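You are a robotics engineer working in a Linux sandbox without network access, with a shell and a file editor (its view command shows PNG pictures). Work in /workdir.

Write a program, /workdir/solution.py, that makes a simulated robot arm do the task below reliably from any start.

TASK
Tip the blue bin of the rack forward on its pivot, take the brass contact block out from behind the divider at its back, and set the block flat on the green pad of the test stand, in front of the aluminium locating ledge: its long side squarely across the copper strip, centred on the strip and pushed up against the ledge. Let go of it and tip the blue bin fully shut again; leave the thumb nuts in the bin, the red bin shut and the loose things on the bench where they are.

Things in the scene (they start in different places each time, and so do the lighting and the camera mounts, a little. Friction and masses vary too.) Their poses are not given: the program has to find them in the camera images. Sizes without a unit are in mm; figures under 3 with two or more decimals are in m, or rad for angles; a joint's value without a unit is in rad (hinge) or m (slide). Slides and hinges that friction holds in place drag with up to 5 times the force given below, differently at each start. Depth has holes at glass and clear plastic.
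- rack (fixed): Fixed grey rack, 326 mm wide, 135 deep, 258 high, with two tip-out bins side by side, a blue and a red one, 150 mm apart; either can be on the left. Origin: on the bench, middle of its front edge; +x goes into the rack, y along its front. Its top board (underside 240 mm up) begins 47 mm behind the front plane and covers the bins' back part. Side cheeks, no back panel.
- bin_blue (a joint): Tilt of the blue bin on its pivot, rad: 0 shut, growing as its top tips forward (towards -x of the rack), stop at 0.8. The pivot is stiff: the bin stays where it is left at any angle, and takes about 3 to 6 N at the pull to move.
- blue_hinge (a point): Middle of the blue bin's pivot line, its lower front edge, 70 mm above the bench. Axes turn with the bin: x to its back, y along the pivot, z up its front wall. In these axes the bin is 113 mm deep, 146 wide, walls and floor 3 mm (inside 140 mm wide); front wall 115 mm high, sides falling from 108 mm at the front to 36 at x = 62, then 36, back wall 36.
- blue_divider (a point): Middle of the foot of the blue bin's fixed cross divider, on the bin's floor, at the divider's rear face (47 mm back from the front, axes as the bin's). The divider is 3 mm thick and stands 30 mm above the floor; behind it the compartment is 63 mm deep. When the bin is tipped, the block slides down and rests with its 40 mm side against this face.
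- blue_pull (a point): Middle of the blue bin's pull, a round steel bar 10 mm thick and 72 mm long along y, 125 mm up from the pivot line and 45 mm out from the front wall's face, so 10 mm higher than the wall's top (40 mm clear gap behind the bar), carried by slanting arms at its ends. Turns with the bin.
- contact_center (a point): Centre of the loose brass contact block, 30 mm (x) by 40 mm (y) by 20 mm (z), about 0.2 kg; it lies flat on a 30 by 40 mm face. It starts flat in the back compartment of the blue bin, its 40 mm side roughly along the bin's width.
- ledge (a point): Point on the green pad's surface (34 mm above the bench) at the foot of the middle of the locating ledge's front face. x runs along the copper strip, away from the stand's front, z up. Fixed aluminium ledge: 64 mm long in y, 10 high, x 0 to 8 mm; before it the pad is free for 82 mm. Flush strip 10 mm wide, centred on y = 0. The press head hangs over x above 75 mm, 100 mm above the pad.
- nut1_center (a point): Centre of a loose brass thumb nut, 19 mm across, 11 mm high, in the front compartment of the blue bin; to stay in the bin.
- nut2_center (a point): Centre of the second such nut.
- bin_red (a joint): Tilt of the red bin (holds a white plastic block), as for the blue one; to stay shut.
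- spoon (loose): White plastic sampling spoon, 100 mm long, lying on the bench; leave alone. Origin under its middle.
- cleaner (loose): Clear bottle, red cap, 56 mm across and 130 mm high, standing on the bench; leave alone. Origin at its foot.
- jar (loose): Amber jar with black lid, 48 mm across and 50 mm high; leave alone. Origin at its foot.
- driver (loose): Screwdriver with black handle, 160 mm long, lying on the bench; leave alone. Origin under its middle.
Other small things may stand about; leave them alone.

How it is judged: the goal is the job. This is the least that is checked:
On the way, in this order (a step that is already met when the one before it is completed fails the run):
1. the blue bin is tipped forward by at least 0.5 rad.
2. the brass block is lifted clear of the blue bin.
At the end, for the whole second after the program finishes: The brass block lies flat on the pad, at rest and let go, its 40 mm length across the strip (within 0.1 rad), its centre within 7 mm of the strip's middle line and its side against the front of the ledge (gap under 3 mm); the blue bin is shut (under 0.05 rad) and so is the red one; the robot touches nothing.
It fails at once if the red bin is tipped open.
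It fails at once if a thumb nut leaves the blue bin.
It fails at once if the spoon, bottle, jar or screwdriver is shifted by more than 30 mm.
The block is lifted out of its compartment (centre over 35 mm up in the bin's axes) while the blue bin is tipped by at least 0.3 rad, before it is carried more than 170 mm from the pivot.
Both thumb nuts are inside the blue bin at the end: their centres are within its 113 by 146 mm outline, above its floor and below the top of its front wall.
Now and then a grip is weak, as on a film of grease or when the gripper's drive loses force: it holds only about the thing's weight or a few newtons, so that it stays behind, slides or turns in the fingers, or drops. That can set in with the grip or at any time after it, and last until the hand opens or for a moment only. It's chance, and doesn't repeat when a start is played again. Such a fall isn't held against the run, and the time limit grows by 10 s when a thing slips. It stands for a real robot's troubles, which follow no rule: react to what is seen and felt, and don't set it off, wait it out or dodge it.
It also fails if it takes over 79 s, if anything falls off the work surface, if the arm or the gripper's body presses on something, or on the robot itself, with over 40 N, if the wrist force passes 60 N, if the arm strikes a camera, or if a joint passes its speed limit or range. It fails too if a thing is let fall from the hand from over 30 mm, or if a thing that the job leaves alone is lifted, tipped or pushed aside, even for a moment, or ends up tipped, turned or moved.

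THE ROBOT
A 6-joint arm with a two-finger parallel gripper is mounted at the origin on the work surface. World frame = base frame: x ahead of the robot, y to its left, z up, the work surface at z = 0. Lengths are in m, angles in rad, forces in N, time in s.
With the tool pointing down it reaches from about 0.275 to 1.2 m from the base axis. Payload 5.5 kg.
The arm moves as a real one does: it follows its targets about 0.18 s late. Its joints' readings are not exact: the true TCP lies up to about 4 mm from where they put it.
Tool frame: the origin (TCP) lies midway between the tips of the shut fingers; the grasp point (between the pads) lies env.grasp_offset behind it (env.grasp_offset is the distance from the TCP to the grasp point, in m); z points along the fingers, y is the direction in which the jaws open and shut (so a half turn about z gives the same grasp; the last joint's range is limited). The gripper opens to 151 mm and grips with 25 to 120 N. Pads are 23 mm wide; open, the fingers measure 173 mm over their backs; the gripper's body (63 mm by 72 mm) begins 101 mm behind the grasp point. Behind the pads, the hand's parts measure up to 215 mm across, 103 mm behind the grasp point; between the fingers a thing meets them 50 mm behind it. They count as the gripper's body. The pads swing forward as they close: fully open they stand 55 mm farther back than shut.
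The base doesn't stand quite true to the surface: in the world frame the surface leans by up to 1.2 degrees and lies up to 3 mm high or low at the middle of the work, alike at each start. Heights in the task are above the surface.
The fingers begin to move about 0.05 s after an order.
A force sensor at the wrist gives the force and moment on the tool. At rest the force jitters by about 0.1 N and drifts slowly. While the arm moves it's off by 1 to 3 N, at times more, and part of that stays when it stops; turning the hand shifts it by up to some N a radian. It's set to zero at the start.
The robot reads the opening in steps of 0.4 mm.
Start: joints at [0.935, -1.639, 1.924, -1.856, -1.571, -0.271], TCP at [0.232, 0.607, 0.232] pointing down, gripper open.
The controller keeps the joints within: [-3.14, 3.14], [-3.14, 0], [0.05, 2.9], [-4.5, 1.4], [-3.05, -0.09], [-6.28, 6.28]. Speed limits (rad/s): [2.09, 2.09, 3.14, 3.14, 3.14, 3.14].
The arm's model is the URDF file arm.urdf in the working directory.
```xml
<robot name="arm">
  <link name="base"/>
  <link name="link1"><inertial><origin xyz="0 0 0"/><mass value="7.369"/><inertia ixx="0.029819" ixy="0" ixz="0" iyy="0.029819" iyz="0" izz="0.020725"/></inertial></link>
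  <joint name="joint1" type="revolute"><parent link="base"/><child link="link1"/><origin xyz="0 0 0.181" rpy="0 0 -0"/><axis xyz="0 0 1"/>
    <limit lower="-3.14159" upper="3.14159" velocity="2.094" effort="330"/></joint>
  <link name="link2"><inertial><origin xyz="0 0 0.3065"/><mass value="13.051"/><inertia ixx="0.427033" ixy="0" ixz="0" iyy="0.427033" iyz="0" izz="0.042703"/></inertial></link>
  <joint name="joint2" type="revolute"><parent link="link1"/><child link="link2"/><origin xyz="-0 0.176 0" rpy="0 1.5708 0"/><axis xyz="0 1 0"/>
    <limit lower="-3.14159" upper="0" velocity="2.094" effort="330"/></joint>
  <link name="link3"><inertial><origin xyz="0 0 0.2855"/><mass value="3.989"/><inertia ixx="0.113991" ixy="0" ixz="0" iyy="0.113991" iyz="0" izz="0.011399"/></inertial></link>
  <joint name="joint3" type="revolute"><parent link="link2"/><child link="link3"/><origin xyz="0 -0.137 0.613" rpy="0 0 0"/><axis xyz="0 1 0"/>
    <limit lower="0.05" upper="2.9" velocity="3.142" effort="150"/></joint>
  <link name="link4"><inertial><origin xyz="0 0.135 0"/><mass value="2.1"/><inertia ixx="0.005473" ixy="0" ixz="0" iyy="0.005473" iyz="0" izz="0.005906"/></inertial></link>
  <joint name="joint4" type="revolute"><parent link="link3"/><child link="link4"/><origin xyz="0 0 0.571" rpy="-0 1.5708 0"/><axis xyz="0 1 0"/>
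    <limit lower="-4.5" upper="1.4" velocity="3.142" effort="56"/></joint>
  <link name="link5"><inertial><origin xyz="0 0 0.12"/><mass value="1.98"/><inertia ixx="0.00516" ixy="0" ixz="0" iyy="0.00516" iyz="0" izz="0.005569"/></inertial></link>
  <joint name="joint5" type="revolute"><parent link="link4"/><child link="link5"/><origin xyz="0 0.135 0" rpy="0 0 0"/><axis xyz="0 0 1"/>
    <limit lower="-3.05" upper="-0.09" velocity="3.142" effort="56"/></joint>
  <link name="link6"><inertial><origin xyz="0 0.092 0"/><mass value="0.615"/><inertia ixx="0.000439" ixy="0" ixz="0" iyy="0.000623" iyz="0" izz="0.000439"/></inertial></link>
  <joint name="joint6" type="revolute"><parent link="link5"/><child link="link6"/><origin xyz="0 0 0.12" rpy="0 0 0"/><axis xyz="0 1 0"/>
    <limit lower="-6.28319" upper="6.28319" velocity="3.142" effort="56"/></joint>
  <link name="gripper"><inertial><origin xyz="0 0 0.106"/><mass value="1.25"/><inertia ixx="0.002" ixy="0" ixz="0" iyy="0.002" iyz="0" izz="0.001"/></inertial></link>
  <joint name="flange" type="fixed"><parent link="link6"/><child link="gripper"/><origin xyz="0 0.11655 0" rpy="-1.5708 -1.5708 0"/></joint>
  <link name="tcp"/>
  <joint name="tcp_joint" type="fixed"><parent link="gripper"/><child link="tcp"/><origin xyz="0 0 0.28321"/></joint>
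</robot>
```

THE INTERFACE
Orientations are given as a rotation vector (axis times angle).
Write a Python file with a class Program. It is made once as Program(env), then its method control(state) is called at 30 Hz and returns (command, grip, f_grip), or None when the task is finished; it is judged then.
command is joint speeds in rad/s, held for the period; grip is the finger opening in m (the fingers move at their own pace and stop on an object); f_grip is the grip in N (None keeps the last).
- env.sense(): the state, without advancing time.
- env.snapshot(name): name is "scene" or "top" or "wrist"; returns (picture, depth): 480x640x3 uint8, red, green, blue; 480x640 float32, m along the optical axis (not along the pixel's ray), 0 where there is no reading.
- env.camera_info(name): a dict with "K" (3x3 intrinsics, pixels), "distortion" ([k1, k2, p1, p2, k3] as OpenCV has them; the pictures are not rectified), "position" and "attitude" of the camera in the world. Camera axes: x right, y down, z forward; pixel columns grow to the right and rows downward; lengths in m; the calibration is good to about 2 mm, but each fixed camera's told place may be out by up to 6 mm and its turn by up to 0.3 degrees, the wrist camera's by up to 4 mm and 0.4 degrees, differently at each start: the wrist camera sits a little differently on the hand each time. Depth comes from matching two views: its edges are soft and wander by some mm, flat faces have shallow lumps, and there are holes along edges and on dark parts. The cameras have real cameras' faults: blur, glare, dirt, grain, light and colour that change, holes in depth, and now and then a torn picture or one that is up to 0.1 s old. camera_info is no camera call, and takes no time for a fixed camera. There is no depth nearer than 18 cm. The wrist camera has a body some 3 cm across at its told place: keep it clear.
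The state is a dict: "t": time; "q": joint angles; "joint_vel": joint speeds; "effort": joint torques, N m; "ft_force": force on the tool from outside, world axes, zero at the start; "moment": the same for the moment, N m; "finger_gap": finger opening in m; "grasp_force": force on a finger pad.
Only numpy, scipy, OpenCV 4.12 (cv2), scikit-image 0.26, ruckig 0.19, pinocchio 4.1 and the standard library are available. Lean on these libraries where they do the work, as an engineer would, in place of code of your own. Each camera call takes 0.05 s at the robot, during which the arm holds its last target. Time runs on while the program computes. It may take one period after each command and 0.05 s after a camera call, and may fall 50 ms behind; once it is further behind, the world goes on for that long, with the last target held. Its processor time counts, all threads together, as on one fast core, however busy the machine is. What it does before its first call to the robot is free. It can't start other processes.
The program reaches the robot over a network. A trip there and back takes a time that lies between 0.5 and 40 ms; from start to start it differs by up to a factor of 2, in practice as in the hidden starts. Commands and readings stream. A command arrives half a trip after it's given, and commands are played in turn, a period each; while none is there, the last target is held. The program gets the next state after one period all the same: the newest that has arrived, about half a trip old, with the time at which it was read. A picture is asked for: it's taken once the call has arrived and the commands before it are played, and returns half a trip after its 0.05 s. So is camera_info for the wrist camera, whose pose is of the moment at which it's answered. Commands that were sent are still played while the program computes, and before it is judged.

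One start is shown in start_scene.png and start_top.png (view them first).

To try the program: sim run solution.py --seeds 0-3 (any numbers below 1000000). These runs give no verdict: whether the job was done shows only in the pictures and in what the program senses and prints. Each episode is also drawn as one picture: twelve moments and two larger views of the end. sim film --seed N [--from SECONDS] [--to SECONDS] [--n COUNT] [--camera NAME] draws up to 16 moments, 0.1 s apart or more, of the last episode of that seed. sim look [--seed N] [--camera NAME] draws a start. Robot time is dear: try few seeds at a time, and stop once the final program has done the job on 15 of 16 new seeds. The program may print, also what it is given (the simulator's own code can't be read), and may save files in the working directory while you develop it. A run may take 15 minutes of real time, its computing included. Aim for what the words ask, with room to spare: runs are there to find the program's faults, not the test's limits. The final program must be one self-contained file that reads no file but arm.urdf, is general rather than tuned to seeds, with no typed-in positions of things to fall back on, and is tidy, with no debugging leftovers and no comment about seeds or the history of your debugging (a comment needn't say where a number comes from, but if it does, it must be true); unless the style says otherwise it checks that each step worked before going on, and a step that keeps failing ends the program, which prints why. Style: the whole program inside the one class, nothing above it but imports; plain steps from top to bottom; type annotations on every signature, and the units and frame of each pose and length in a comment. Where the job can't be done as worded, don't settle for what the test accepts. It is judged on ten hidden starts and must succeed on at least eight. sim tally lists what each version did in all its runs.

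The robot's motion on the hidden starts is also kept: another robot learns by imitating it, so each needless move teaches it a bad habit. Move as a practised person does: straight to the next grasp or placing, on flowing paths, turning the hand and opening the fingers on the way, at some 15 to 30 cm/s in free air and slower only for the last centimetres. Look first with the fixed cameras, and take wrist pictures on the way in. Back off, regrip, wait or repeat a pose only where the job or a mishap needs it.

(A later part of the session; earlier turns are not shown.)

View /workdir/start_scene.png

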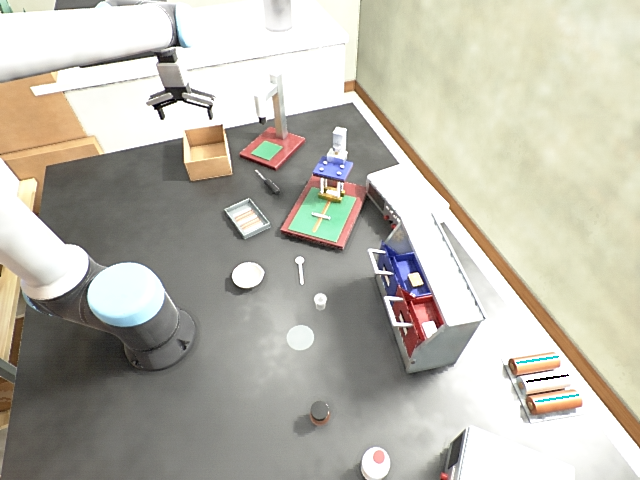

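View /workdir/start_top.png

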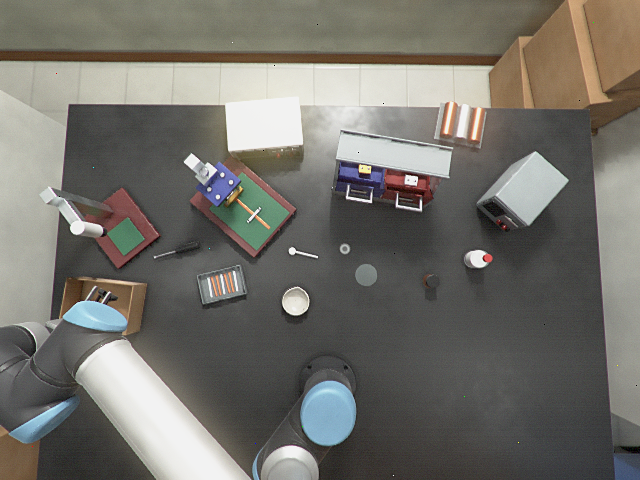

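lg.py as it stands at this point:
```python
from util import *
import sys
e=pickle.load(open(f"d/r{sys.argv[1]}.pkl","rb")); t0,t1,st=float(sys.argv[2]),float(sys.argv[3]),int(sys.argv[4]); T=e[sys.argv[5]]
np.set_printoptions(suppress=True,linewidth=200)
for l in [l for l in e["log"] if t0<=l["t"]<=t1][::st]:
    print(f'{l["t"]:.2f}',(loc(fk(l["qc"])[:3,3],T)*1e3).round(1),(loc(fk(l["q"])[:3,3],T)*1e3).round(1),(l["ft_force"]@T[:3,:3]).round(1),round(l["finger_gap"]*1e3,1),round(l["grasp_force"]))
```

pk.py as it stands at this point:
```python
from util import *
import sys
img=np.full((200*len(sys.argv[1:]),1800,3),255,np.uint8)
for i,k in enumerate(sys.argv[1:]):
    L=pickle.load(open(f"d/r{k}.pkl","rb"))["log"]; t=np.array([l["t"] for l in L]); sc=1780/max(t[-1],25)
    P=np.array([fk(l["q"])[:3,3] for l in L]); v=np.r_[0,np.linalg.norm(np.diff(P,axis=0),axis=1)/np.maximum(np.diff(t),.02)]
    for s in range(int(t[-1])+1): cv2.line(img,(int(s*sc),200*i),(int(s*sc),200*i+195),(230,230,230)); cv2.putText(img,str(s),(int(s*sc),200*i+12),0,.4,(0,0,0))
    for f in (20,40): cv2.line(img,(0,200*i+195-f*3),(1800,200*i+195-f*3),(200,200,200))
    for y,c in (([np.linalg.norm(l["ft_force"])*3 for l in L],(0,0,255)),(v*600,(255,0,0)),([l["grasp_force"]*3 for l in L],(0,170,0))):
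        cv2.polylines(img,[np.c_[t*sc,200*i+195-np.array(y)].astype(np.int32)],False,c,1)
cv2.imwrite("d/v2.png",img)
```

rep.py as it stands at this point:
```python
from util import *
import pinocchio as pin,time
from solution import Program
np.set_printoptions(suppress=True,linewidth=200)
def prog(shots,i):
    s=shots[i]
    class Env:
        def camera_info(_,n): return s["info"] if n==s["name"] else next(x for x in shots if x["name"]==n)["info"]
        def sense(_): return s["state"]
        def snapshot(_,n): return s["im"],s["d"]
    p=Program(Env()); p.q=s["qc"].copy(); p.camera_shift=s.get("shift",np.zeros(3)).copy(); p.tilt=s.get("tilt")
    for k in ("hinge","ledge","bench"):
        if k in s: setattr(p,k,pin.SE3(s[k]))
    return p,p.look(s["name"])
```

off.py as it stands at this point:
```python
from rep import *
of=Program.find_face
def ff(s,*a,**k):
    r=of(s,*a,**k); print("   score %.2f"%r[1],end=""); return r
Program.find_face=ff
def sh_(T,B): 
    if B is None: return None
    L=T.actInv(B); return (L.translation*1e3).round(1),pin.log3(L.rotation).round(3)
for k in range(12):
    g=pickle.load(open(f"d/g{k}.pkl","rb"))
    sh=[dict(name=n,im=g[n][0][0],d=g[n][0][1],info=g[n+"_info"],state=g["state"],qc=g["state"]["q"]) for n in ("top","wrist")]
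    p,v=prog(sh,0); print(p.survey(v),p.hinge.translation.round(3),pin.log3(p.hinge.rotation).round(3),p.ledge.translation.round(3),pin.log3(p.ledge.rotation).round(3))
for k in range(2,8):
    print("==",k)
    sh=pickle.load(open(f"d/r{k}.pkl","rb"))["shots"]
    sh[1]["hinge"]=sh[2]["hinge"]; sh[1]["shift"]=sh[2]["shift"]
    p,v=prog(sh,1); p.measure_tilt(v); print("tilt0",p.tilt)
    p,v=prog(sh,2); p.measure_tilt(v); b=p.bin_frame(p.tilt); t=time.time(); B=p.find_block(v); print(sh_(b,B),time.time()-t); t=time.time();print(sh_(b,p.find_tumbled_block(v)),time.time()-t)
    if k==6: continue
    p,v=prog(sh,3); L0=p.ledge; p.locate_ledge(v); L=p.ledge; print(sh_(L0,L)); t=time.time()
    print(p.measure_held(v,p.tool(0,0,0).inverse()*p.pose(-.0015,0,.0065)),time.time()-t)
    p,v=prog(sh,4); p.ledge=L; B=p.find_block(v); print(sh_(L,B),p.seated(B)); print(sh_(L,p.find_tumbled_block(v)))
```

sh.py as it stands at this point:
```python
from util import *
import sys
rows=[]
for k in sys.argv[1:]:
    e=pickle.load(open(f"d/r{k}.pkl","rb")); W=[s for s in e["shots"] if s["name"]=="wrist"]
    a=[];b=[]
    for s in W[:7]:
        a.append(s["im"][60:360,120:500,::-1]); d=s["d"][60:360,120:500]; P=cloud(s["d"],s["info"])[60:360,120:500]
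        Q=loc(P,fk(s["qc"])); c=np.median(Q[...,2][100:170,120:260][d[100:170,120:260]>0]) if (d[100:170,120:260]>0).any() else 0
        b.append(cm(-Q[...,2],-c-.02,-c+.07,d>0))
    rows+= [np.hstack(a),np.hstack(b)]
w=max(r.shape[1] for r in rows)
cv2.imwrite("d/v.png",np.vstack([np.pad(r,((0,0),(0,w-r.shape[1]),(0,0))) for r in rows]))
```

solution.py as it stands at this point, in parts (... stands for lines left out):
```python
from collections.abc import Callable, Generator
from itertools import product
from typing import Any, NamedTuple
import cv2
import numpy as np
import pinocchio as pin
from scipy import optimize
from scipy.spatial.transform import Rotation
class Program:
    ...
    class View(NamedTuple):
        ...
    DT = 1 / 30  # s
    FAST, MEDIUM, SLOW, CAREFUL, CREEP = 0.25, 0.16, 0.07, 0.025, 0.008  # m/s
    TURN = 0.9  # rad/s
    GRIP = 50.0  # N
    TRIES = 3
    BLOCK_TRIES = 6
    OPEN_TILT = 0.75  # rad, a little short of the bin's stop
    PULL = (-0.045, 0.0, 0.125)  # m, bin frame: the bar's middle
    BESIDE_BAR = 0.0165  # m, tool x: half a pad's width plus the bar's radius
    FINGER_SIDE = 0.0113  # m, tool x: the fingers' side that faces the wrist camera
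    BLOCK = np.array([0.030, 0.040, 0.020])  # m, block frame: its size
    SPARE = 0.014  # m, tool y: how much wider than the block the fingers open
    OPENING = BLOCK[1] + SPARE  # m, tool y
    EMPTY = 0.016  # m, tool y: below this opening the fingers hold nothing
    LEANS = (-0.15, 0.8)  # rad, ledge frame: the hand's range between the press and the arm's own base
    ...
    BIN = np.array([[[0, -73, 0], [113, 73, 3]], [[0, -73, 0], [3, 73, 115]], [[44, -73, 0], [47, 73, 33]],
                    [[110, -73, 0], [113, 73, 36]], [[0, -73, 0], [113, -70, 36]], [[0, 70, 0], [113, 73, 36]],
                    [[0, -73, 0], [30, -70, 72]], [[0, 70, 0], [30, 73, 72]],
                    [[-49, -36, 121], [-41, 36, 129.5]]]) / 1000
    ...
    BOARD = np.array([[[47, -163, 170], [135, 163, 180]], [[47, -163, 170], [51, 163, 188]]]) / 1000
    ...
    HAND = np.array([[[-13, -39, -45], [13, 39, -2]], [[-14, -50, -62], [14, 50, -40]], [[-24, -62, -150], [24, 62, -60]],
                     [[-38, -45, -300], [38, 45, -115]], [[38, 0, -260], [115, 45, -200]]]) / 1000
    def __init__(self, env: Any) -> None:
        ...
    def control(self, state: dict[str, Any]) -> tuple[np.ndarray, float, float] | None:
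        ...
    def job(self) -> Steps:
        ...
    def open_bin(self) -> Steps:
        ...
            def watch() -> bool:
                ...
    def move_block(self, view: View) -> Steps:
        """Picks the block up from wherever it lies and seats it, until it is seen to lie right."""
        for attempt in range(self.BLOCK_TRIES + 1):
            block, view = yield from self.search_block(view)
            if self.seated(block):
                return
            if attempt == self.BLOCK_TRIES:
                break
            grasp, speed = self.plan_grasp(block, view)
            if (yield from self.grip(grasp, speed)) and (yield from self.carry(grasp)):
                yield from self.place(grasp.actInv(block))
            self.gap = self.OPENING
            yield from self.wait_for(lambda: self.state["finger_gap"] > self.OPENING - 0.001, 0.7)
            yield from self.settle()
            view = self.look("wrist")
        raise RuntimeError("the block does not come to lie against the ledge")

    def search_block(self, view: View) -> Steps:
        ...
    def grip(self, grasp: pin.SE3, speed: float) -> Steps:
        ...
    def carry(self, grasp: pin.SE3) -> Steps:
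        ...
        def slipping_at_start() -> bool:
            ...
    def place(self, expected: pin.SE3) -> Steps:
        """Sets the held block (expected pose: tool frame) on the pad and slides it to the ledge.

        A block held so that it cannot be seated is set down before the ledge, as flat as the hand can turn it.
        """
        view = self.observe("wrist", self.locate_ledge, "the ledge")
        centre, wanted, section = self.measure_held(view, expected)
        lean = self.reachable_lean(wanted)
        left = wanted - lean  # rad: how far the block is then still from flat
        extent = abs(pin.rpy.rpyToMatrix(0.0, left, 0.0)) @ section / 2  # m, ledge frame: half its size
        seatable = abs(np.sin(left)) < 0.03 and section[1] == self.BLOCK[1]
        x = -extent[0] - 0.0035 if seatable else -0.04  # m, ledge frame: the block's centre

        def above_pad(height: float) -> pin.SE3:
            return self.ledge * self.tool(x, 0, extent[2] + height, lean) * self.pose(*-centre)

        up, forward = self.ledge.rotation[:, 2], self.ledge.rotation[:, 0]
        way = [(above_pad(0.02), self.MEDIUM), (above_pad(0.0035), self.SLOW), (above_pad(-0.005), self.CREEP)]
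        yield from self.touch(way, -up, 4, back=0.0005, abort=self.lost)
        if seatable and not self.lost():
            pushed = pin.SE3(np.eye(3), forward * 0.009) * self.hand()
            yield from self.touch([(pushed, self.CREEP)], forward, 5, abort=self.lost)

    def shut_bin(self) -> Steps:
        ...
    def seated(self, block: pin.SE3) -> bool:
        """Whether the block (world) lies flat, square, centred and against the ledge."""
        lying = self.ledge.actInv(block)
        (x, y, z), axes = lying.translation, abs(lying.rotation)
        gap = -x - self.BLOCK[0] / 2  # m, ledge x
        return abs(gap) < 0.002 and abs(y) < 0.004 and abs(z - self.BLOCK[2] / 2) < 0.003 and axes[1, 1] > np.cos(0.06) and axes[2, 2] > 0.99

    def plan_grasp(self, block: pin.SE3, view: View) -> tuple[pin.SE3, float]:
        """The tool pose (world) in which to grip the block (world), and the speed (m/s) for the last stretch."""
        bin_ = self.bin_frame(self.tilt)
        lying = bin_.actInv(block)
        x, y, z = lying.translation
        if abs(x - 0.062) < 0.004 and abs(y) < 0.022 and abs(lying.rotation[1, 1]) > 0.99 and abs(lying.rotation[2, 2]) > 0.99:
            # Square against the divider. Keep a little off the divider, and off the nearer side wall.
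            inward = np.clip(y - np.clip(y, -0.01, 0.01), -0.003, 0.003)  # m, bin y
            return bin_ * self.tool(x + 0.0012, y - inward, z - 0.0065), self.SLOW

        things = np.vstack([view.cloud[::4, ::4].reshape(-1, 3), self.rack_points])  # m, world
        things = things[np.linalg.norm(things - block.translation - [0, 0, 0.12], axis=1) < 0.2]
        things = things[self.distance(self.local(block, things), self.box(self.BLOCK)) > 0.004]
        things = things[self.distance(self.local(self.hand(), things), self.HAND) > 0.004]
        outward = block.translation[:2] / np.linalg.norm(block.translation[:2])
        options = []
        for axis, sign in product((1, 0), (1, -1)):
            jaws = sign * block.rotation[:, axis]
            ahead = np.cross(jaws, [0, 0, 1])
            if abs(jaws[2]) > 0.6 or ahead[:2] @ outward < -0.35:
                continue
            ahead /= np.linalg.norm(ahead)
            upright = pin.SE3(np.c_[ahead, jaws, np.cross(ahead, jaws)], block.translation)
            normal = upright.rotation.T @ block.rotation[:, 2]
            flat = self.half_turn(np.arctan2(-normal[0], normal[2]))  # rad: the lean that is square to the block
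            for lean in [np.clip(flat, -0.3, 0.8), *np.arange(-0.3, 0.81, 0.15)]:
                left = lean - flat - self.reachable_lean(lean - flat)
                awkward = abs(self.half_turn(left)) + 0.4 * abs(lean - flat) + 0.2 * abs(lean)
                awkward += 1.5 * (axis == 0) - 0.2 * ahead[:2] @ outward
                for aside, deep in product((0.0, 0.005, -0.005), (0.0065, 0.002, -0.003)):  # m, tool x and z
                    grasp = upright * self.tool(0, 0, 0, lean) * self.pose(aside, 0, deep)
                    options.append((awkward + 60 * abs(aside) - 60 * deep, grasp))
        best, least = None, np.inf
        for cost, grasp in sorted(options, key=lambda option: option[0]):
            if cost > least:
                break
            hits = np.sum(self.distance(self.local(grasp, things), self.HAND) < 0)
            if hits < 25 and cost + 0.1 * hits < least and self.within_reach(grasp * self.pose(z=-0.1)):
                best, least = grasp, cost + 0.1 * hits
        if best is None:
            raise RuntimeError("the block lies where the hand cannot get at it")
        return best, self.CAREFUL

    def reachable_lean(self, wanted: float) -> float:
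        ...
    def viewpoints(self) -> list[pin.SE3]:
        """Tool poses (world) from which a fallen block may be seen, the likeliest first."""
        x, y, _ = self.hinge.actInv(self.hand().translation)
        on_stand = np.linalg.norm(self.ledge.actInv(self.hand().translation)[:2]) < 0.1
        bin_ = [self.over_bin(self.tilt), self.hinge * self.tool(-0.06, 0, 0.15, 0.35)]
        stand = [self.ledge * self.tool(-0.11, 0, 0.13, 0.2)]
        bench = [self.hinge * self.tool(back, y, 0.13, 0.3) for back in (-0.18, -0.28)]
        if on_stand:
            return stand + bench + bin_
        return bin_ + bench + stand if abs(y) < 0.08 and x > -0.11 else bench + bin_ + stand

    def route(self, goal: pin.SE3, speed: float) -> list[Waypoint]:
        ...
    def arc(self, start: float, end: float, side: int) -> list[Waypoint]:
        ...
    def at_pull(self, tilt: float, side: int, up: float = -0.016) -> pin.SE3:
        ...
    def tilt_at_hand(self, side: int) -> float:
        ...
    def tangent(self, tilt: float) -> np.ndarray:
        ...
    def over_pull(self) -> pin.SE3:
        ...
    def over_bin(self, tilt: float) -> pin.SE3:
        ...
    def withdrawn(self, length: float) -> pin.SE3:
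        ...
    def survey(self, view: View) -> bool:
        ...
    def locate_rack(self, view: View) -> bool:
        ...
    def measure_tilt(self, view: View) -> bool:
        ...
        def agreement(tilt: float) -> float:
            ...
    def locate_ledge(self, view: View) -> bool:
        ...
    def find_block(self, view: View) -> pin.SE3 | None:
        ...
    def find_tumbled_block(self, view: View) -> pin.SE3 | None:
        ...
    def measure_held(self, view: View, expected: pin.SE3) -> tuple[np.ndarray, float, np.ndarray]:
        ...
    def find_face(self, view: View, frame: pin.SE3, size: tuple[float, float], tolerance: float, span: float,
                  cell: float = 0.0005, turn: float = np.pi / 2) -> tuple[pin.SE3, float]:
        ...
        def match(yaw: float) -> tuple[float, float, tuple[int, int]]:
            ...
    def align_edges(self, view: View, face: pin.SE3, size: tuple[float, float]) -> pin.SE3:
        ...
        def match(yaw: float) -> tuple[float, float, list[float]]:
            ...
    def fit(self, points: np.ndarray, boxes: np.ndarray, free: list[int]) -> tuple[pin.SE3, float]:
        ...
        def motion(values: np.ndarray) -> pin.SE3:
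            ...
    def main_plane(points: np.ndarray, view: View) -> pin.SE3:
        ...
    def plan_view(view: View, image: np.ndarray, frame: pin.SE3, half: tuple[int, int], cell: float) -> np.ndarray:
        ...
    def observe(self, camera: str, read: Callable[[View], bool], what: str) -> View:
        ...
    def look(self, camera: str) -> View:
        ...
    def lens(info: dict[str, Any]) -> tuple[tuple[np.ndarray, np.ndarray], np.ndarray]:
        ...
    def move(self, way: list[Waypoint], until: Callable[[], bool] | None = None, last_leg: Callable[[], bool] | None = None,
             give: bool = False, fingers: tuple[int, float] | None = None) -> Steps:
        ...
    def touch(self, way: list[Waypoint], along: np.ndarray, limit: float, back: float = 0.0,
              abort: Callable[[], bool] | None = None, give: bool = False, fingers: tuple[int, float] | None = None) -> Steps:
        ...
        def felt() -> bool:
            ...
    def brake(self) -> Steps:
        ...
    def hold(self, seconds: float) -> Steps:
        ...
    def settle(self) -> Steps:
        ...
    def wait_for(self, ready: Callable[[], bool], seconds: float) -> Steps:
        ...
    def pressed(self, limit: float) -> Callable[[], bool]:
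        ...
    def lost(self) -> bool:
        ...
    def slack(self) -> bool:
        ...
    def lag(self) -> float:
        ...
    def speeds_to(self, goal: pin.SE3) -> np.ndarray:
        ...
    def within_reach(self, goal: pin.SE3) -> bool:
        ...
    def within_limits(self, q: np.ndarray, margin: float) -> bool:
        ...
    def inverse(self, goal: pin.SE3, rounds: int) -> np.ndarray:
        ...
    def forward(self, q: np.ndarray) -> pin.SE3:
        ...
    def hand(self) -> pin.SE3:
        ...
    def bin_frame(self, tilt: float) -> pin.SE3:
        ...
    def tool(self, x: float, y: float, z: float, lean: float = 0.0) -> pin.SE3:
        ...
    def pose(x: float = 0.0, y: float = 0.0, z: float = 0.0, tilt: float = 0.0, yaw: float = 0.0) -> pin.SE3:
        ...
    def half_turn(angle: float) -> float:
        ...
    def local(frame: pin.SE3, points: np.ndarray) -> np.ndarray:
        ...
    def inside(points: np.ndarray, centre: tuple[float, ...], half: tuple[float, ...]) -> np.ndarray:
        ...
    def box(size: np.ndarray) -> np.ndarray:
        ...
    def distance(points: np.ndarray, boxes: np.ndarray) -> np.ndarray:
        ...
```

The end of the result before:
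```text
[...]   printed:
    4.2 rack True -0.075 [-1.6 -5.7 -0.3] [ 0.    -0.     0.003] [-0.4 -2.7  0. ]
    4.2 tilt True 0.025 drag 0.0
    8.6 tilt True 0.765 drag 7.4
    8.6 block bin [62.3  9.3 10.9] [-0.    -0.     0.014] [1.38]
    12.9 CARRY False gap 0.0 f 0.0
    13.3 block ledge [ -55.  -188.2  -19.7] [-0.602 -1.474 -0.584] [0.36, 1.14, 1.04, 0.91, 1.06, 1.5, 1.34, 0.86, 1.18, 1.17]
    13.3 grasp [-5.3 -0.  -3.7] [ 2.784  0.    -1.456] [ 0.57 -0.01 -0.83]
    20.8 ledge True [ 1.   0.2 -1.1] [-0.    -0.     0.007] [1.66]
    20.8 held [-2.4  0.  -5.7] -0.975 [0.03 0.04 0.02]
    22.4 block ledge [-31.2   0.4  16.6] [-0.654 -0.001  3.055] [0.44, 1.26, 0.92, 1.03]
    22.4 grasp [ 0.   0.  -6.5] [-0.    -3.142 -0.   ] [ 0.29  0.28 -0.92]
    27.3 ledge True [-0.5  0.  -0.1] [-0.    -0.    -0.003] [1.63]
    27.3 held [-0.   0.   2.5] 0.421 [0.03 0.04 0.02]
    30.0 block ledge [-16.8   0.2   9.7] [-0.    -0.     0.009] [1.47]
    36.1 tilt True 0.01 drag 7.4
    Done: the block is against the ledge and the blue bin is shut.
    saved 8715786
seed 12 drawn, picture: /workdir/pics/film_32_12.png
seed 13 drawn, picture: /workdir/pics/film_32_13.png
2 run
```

```bash
cd /workdir; sed -i 's/for s in W\[:7\]/for s in W[1:][:6]/' sh.py; python3 sh.py 8659184 8676330; python3 lg.py 8659184 12 16 4 hinge; python3 pk.py 8659184 8676330 8721986 8715786
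```

View /workdir/d/v.png

View /workdir/pics/film_30_11.png

View /workdir/pics/film_32_12.png

View /workdir/d/v2.png

```text
12.51 [-96.8  29.6 146.8] [-96.8  29.6 146.8] [-1.4  0.5 -0.4] 53.9 0
12.64 [-98.   29.9 150.3] [-97.   29.6 147. ] [-1.3  0.4 -0.5] 53.9 0
12.78 [-95.5  33.6 156.8] [-97.7  30.  149.8] [-2.  -0.6 -1.1] 53.9 0
12.91 [-84.1  41.2 158.4] [-95.3  32.6 154.5] [-3.2 -1.1  0.2] 53.9 0
13.04 [-71.1  49.5 158.5] [-87.   38.  156.6] [-1.6 -0.5  0.2] 53.9 0
13.18 [-58.3  57.2 158.1] [-75.4  45.4 157.2] [-1.5  0.9  0.6] 53.9 0
13.31 [-48.2  57.9 150.3] [-62.8  52.8 156.7] [-0.4  2.7  0.5] 53.9 0
13.44 [-41.1  50.1 133.6] [-51.6  55.6 150.6] [-0.4  3.1 -0.1] 53.9 0
13.57 [-34.6  40.9 115.4] [-43.2  51.2 137. ] [-0.9  1.6 -0. ] 53.9 0
13.71 [-28.1  31.8  97.3] [-36.4  43.3 120. ] [-1.5  1.3 -0.4] 53.9 0
13.84 [-21.6  22.6  79.2] [-29.7  34.4 102.2] [-1.2  1.3 -0.2] 53.9 0
13.97 [-16.3  15.1  64.3] [-23.3  25.4  84.3] [-0.5  1.6 -0.9] 53.9 0
14.11 [-14.1  12.   58.1] [-18.1  17.9  69.4] [-1.6  1.3 -1.1] 53.9 0
14.24 [-13.   10.6  55.2] [-15.2  13.5  60.9] [-1.1  1.4 -0.6] 53.9 0
14.38 [-12.    9.1  52.4] [-13.6  11.2  56.5] [-1.5  1.2 -0.8] 53.9 0
14.51 [-11.    7.7  49.6] [-12.1   9.5  53.6] [-0.7 -1.9  3.4] 53.9 0
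14.64 [-10.    6.3  46.7] [-11.2   7.9  50.6] [-1.2  1.  -0.1] 53.9 0
14.78 [-9.   4.8 43.9] [-10.1   6.7  47.7] [-2.7  1.5  4.5] 53.9 2
14.91 [-9.6  5.7 45.6] [-8.6  5.3 45.7] [-5.8  1.  13.1] 53.9 5
15.04 [-10.2   6.5  47.2] [-9.   5.5 46.4] [-0.2 -3.2  3.7] 53.9 3
15.18 [-10.2   6.5  47.2] [-9.7  6.2 47. ] [-1.5  1.4 -0.5] 47.6 0
15.31 [-10.2   6.5  47.2] [-10.1   6.5  47.1] [-1.2  1.6 -0.3] 26.4 0
15.44 [-10.2   6.5  47.2] [-10.2   6.5  47.2] [-1.2  1.5 -0.3] 5.2 0
15.57 [-10.2   6.5  47.2] [-10.2   6.5  47.2] [-1.3  1.3 -0.2] 6.3 0
15.71 [-10.2   6.5  47.2] [-10.2   6.5  47.2] [-1.3  1.4 -0.2] 27.5 0
15.84 [-10.2   6.5  47.2] [-10.2   6.5  47.2] [-1.3  1.6 -0.1] 49.1 0
```

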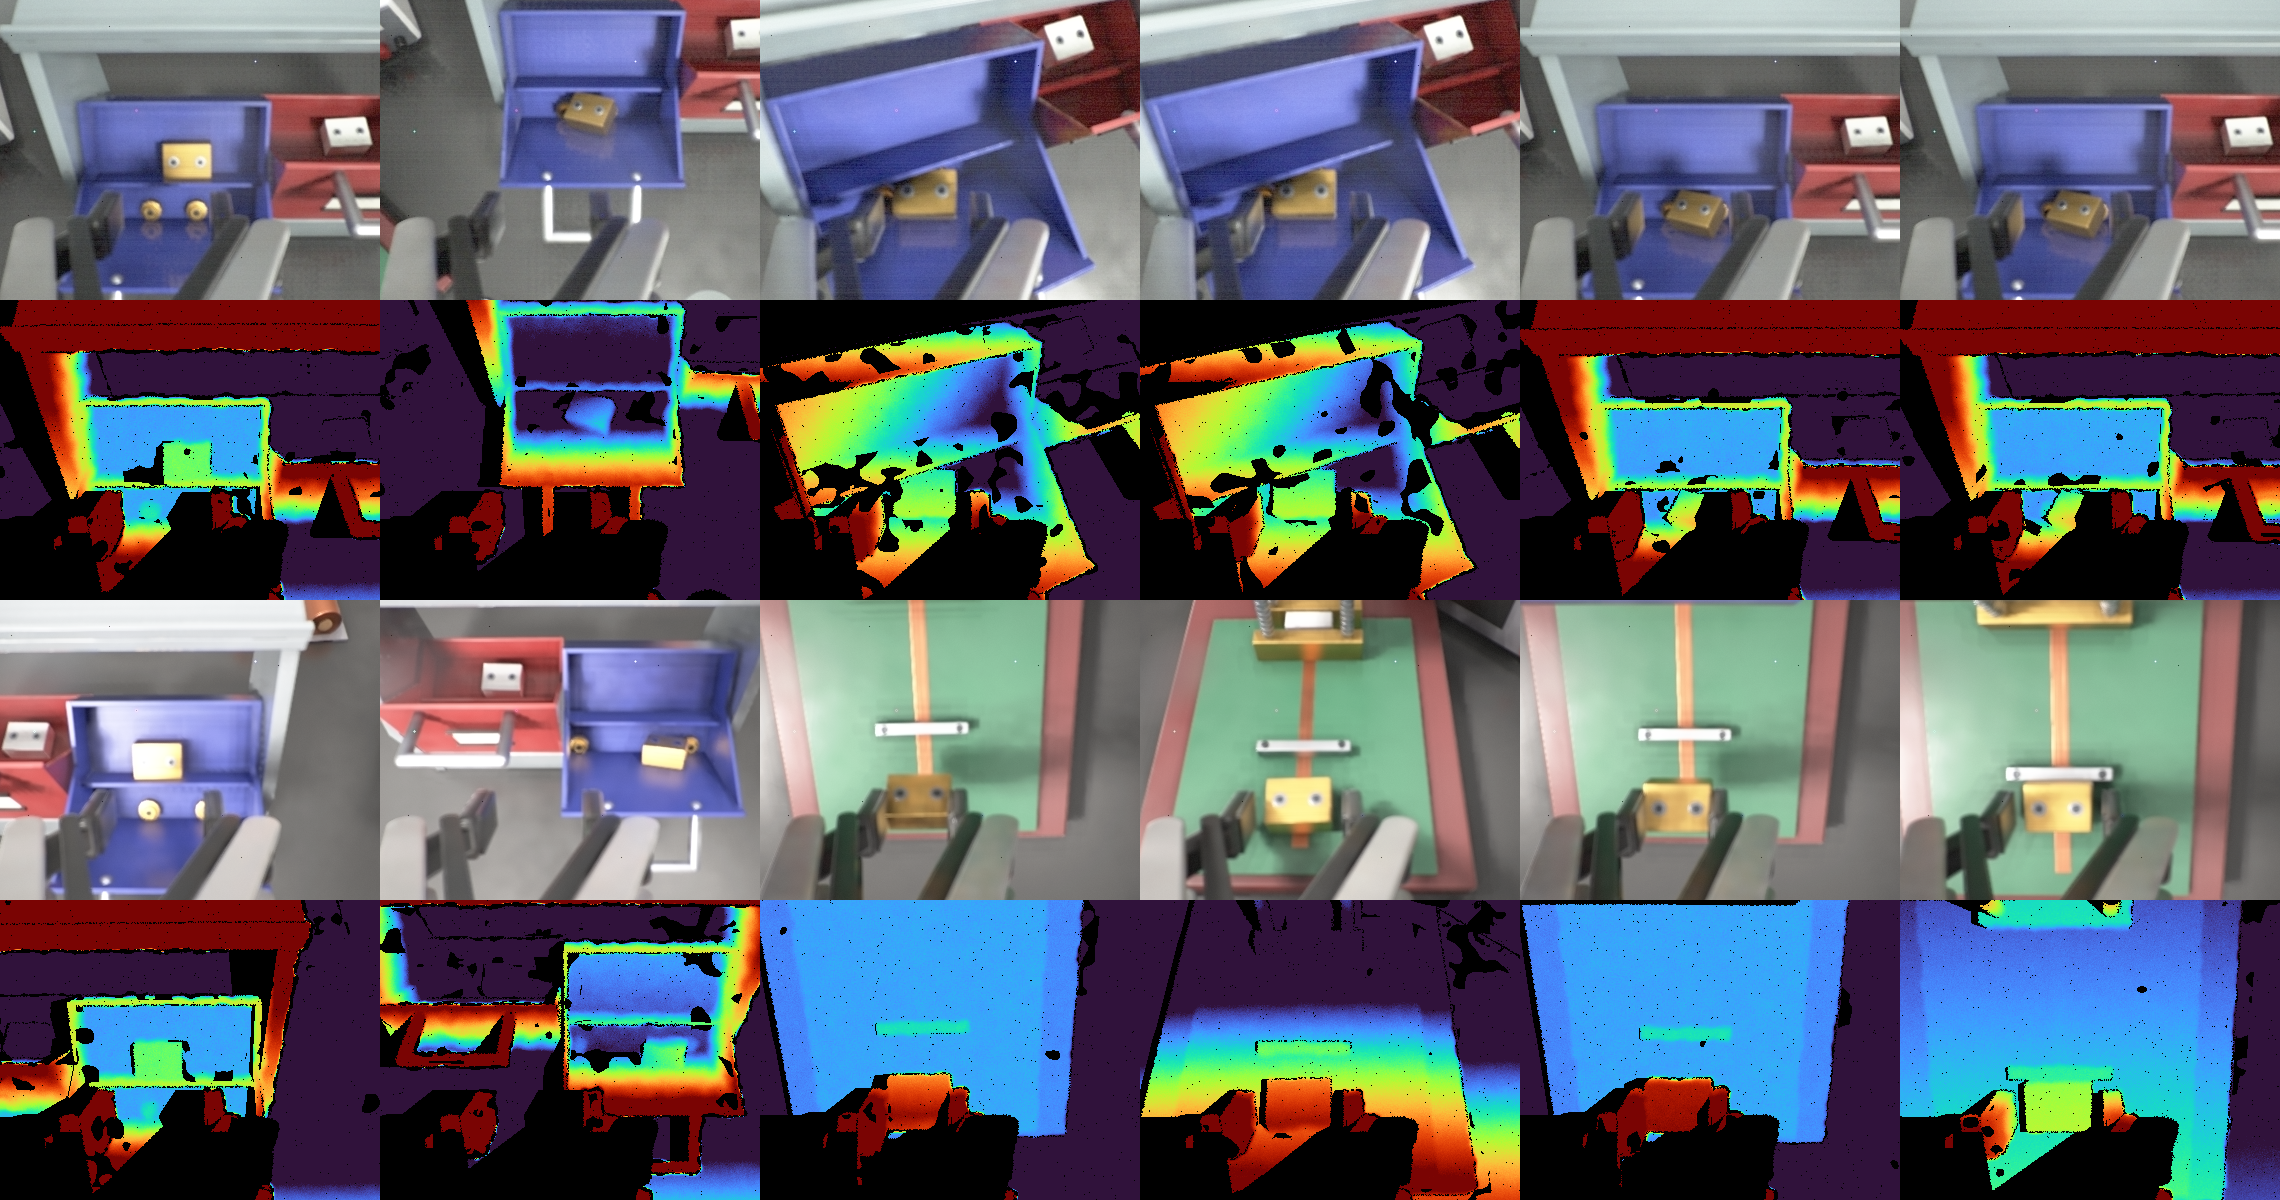

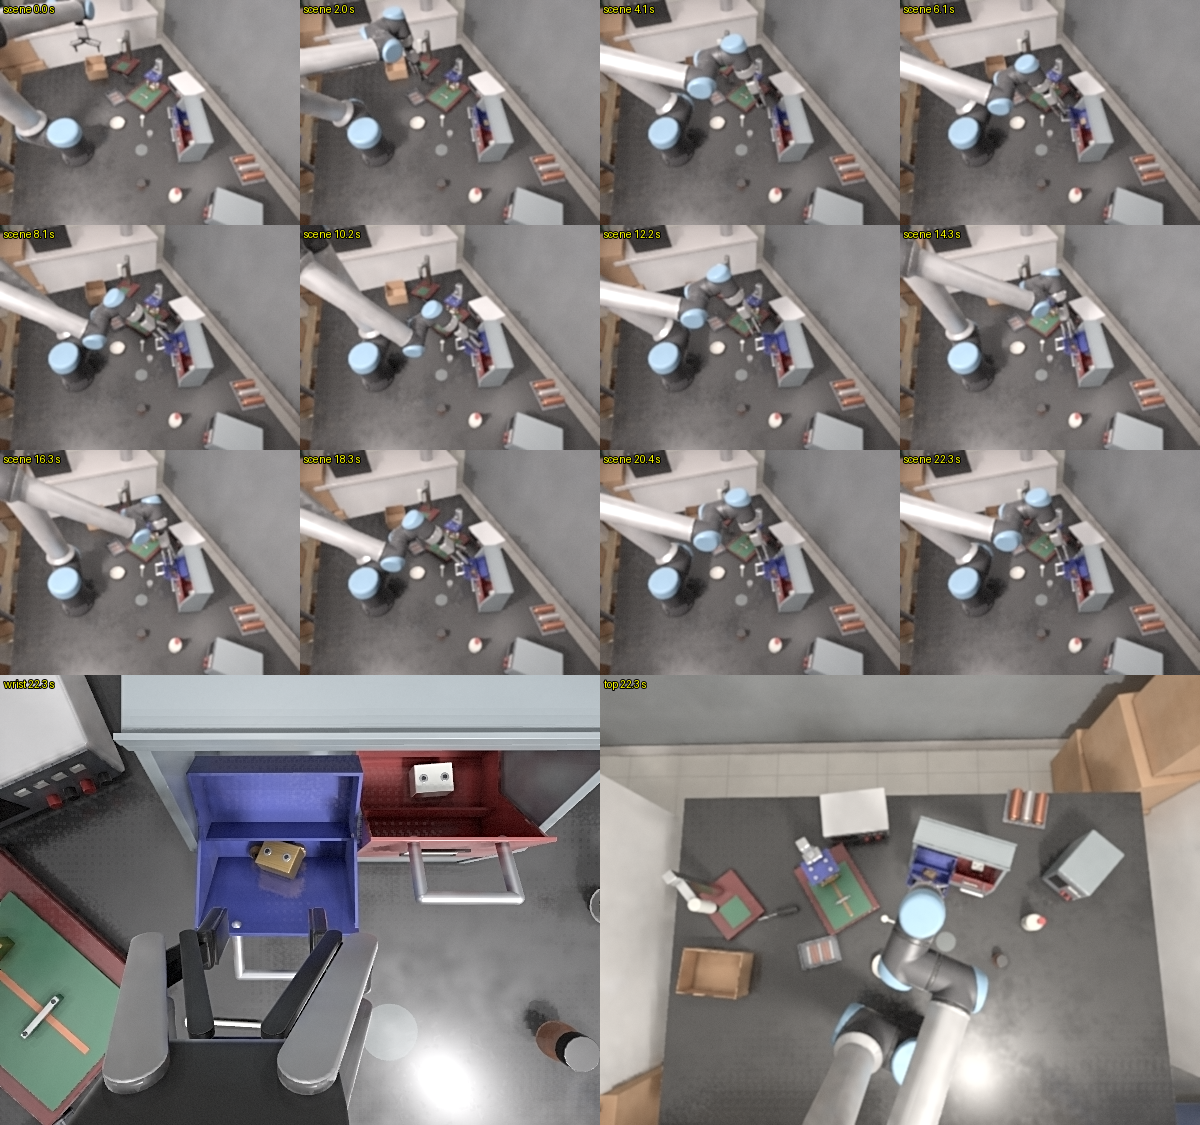

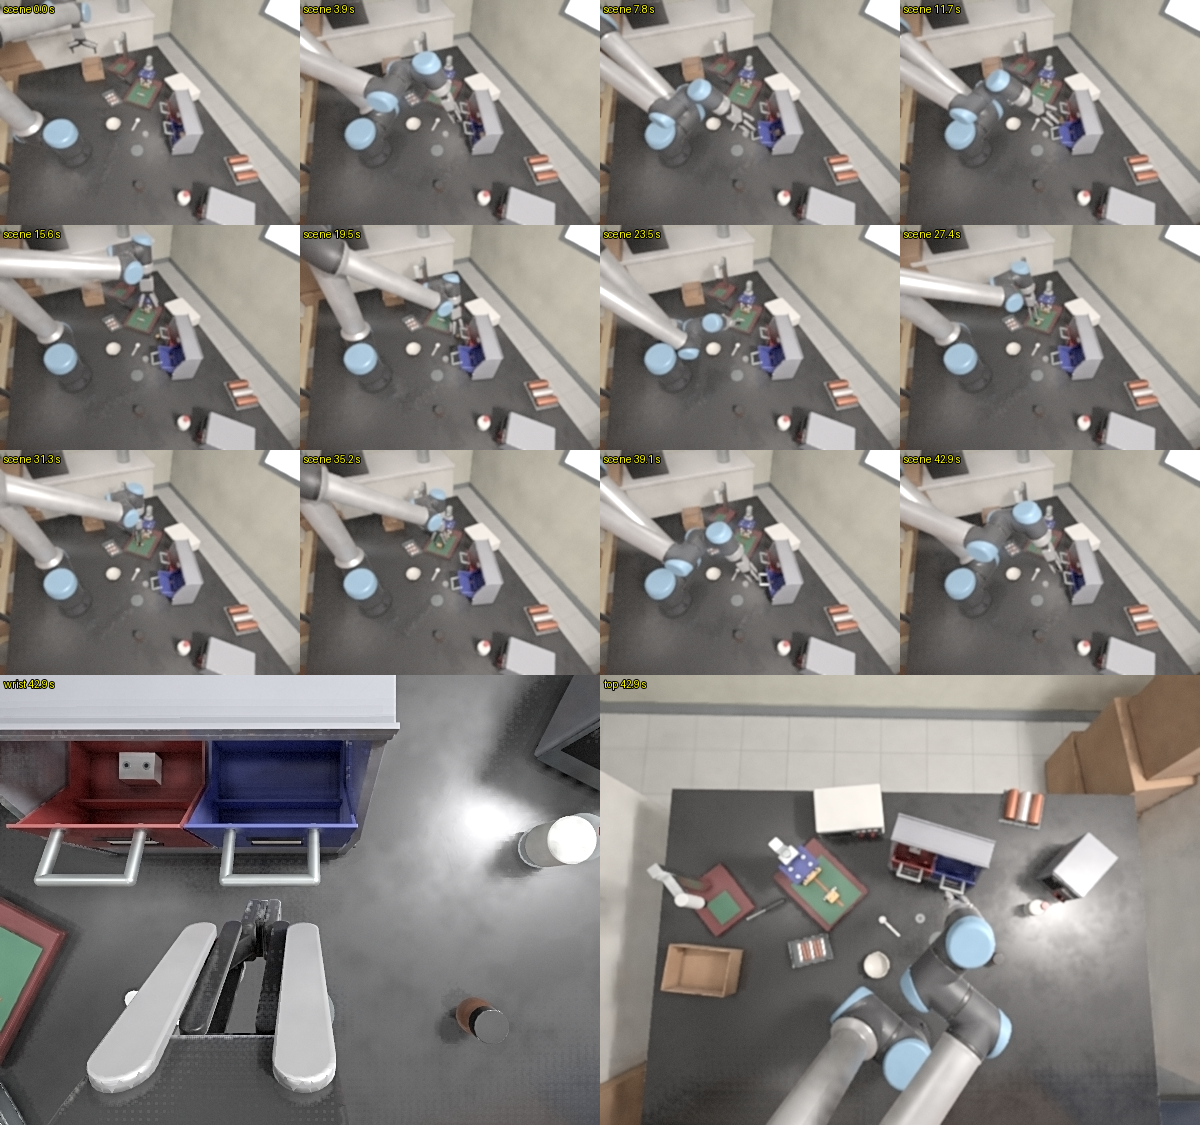

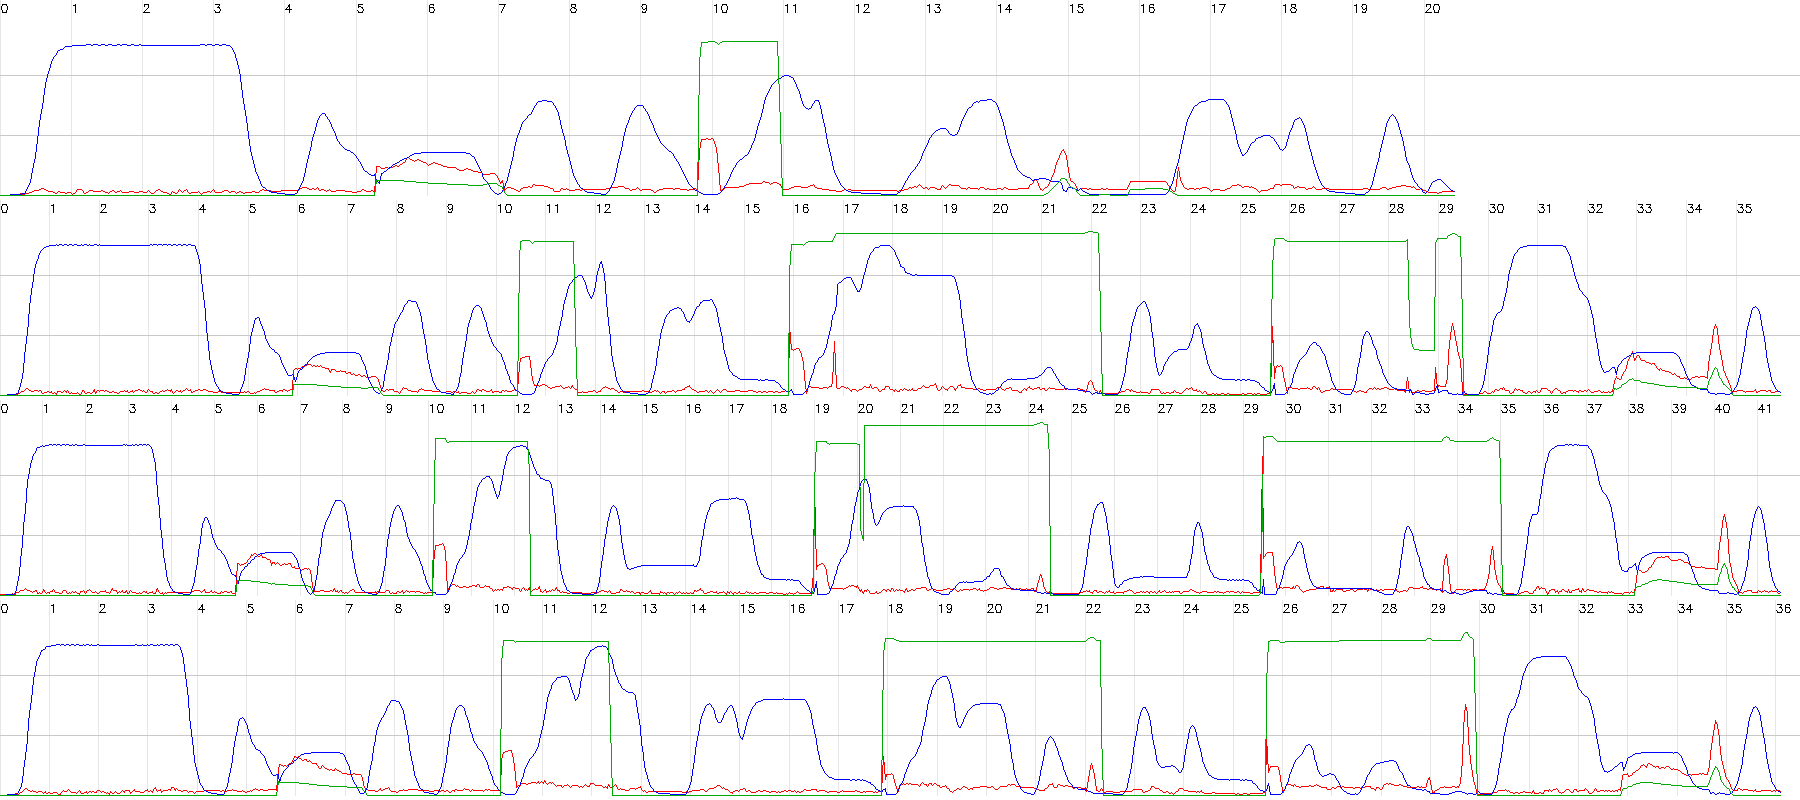

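```bash
cd /workdir; python3 - <<'E'
s=open("solution.py").read()
def R(a,b):
    global s
    assert s.count(a)==1,a
    s=s.replace(a,b)
R("""            if (yield from self.grip(grasp, speed)) and (yield from self.carry(grasp)):
                yield from self.place(grasp.actInv(block))
            self.gap = self.OPENING
            yield from self.wait_for(lambda: self.state["finger_gap"] > self.OPENING - 0.001, 0.7)
""","""            pushed_home = ((yield from self.grip(grasp, speed)) and (yield from self.carry(grasp))
                           and (yield from self.place(grasp.actInv(block))))
            self.gap = self.OPENING
            yield from self.wait_for(lambda: self.state["finger_gap"] > self.OPENING - 0.001, 0.7)
            if not pushed_home:
                yield from self.hold(0.3)  # the block may still be rolling over
""")
R("""slides it to the ledge.
""","""slides it to the ledge. True if it did.
""")
R("abs(np.sin(left)) < 0.03 and section","abs(np.sin(left)) < 0.03 and lean < 0.3 and section")
R("""        if seatable and not self.lost():
            pushed = pin.SE3(np.eye(3), forward * 0.009) * self.hand()
            yield from self.touch([(pushed, self.CREEP)], forward, 5, abort=self.lost)
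""","""        if not seatable or self.lost():
            return False
        pushed = pin.SE3(np.eye(3), forward * 0.009) * self.hand()
        yield from self.touch([(pushed, self.CREEP)], forward, 5, abort=self.lost)
        return True
""")
R("""        gap = -x - self.BLOCK[0] / 2  # m, ledge x
        return abs(gap) < 0.002 and abs(y) < 0.004 and abs(z - self.BLOCK[2] / 2) < 0.003 and axes[1, 1] > np.cos(0.06) and axes[2, 2] > 0.99
""","""        gap = abs(x + self.BLOCK[0] / 2) + axes[0, 1] * self.BLOCK[1] / 2  # m, ledge x: at the worse corner
        flat = abs(z - self.BLOCK[2] / 2) < 0.003 and axes[2, 2] > 0.99
        return flat and axes[1, 1] > np.cos(0.06) and abs(y) < 0.004 and gap < 0.002
""")
R("""        for axis, sign in product((1, 0), (1, -1)):
            jaws = sign * block.rotation[:, axis]
            ahead = np.cross(jaws, [0, 0, 1])
            if abs(jaws[2]) > 0.6 or ahead[:2] @ outward < -0.35:
                continue
            ahead /= np.linalg.norm(ahead)
""","""        for axis, sign, roll in product((1, 0), (1, -1), (1.0, 0.4)):
            # A block that lies askew may be met with less roll than it has: the closing jaws square it.
            jaws = sign * block.rotation[:, axis]
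            ahead = np.cross(jaws, [0, 0, 1])
            if abs(jaws[2]) > 0.65 or ahead[:2] @ outward < -0.35 or (roll < 1 and abs(jaws[2]) < 0.15):
                continue
            jaws = jaws * [1, 1, roll]
            jaws, ahead = jaws / np.linalg.norm(jaws), ahead / np.linalg.norm(ahead)
""")
R("awkward += 1.5 * (axis == 0) - 0.2 * ahead[:2] @ outward","awkward += 1.5 * (axis == 0) + 0.2 * (roll < 1) - 0.2 * ahead[:2] @ outward")
R("bin_ = [self.over_bin(self.tilt), self.hinge * self.tool(-0.06, 0, 0.15, 0.35)]","bin_ = [self.hinge * self.tool(-0.06, 0, 0.15, 0.35), self.over_bin(self.tilt)]")
R("""            hits = np.sum(self.distance(self.local(grasp, things), self.HAND) < 0)
""","""            points = self.local(grasp, things)
            hits = np.sum(self.distance(points[abs(points[:, 1]) < 0.062], self.HAND) < 0)
""")
open("solution.py","w").write(s)
E
cat > off.py <<'E'
from rep import *
sh=pickle.load(open("d/r8659184.pkl","rb"))["shots"]
p,v=prog(sh,1); p.side=.075; p.locate_rack(v); rp=p.rack_points
for i in (3,len(sh)-1):
    p,v=prog(sh,i); p.side=.075; p.rack_points=rp; B=p.find_block(v); t=time.time()
    try:
        g,_=p.plan_grasp(B,v); print(B.actInv(g).translation, p.hinge.rotation.T@g.rotation)
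        Q=p.local(g,np.vstack([v.cloud[::4,::4].reshape(-1,3),rp])); W=np.vstack([v.cloud[::4,::4].reshape(-1,3),rp]); k=(p.distance(Q,p.HAND)<0)&(p.distance(p.local(B,W),p.box(p.BLOCK))>.004); print((Q[k]*1e3).round())
    except RuntimeError as e: print(e)
    print(time.time()-t,len(rp))
E
python3 off.py
```

```text
[ 0.00085365  0.00039469 -0.00176508] [[ 0.91492151 -0.33070436  0.23141575]
 [-0.28264192 -0.93421917 -0.21759617]
 [ 0.28815304  0.13367563 -0.94820813]]
[[ 11. -36. -24.]
 [ 12. -32. -26.]]
0.12201476097106934 2041
[-0.00081069 -0.00039059 -0.00178612] [[ 0.91368815 -0.33431391  0.23110208]
 [-0.28658376 -0.93317907 -0.21690222]
 [ 0.28817305  0.13195088 -0.9484436 ]]
[[  10.  -37.  -24.]
 [  11.  -33.  -26.]
 [  12.  -31.  -23.]
 [  13.  -28.  -21.]
 [   5.  -38.   -9.]
 [ -21.   -4. -132.]
 [   1.   62. -123.]
 [  -7.   62.  -93.]
 [ -17.    1. -149.]
 [   0.   59. -133.]
 [   2.   61. -137.]
 [ -17.    2. -156.]
 [ -16.    4. -156.]
 [ -15.    8. -154.]
 [ -16.    9. -150.]
 [ -23.    5. -132.]
 [ -16.    5. -162.]
 [ -16.    7. -161.]
 [ -16.    8. -159.]
 [ -15.   10. -159.]
 [ -17.   11. -153.]
 [ -24.    7. -136.]
 [ -16.    6. -168.]
 [ -16.    7. -167.]
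 [ -15.    9. -167.]
 [ -16.   11. -164.]
 [ -17.   12. -161.]
 [ -19.   11. -153.]
 [ -25.    8. -138.]
 [ -17.    6. -173.]
 [ -16.    9. -174.]
 [ -16.    9. -171.]
 [ -16.   11. -169.]
 [ -16.   13. -168.]
 [ -18.   13. -163.]
 [ -21.   12. -155.]
 [ -25.   11. -144.]
 [ -17.    3. -183.]
 [ -17.    4. -182.]
 [ -18.    6. -176.]
 [ -17.    8. -177.]
 [ -17.   10. -176.]
 [ -17.   11. -174.]
 [ -16.   13. -174.]
 [ -16.   15. -172.]
 [ -19.   14. -165.]
 [ -23.   13. -156.]
 [ -26.   12. -147.]
 [ -20.   -0. -185.]
 [ -19.    2. -185.]
 [ -18.    4. -186.]
 [ -17.    6. -185.]
 [ -17.    7. -184.]
 [ -18.    8. -180.]
 [ -18.    9. -179.]
 [ -18.   11. -179.]
 [ -17.   13. -177.]
 [ -25.   14. -157.]
 [ -30.   12. -143.]
 [ -19.    3. -190.]
 [ -19.    4. -189.]
 [ -18.    6. -188.]
 [ -17.    8. -189.]
 [ -17.   10. -188.]
 [ -19.    9. -182.]
 [ -19.   11. -181.]
 [ -19.   12. -179.]
 [ -19.   14. -179.]
 [ -28.   13. -153.]
 [ -35.   11. -140.]
 [ -19.    5. -193.]
 [ -19.    7. -193.]
 [ -19.    8. -191.]
 [ -18.   10. -192.]
 [ -17.   12. -191.]
 [ -18.   12. -188.]
 [ -22.   11. -180.]
 [ -22.   13. -179.]
 [ -21.   15. -179.]
 [ -23.   15. -174.]
 [ -32.   14. -152.]
 [ -35.   13. -143.]
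 [ -19.    8. -195.]
 [ -18.   10. -196.]
 [ -18.   12. -195.]
 [ -17.   14. -195.]
 [ -23.   12. -181.]
 [ -23.   13. -180.]
 [ -24.   15. -178.]
 [ -24.   16. -175.]
 [ -26.   16. -171.]
 [ -30.   15. -161.]
 [ -34.   14. -152.]
 [ -36.   15. -146.]
 [ -24.   13. -183.]
 [ -25.   14. -181.]
 [ -26.   15. -178.]
 [ -27.   16. -175.]
 [ -28.   17. -171.]
 [ -30.   17. -166.]
 [ -35.   16. -155.]
 [ -28.   -2. -193.]
 [ -27.    0. -194.]
 [ -27.   13. -182.]
 [ -27.   15. -181.]
 [ -28.   16. -178.]
 [ -28.   17. -175.]
 [ -29.   18. -172.]
 [ -32.   18. -166.]
 [ -35.   17. -158.]
 [ -27.    4. -196.]
 [ -30.   13. -181.]
 [ -29.   15. -180.]
 [ -30.   16. -178.]
 [ -30.   18. -176.]
 [ -34.   18. -166.]
 [ -31.   14. -182.]
 [ -32.   15. -180.]
 [ -32.   17. -178.]
 [ -32.   18. -176.]
 [ -35.   20. -168.]
 [ -33.   16. -181.]
 [ -33.   18. -179.]
 [ -37.   16. -178.]
 [ -36.   18. -178.]]
0.21567845344543457 2041
```

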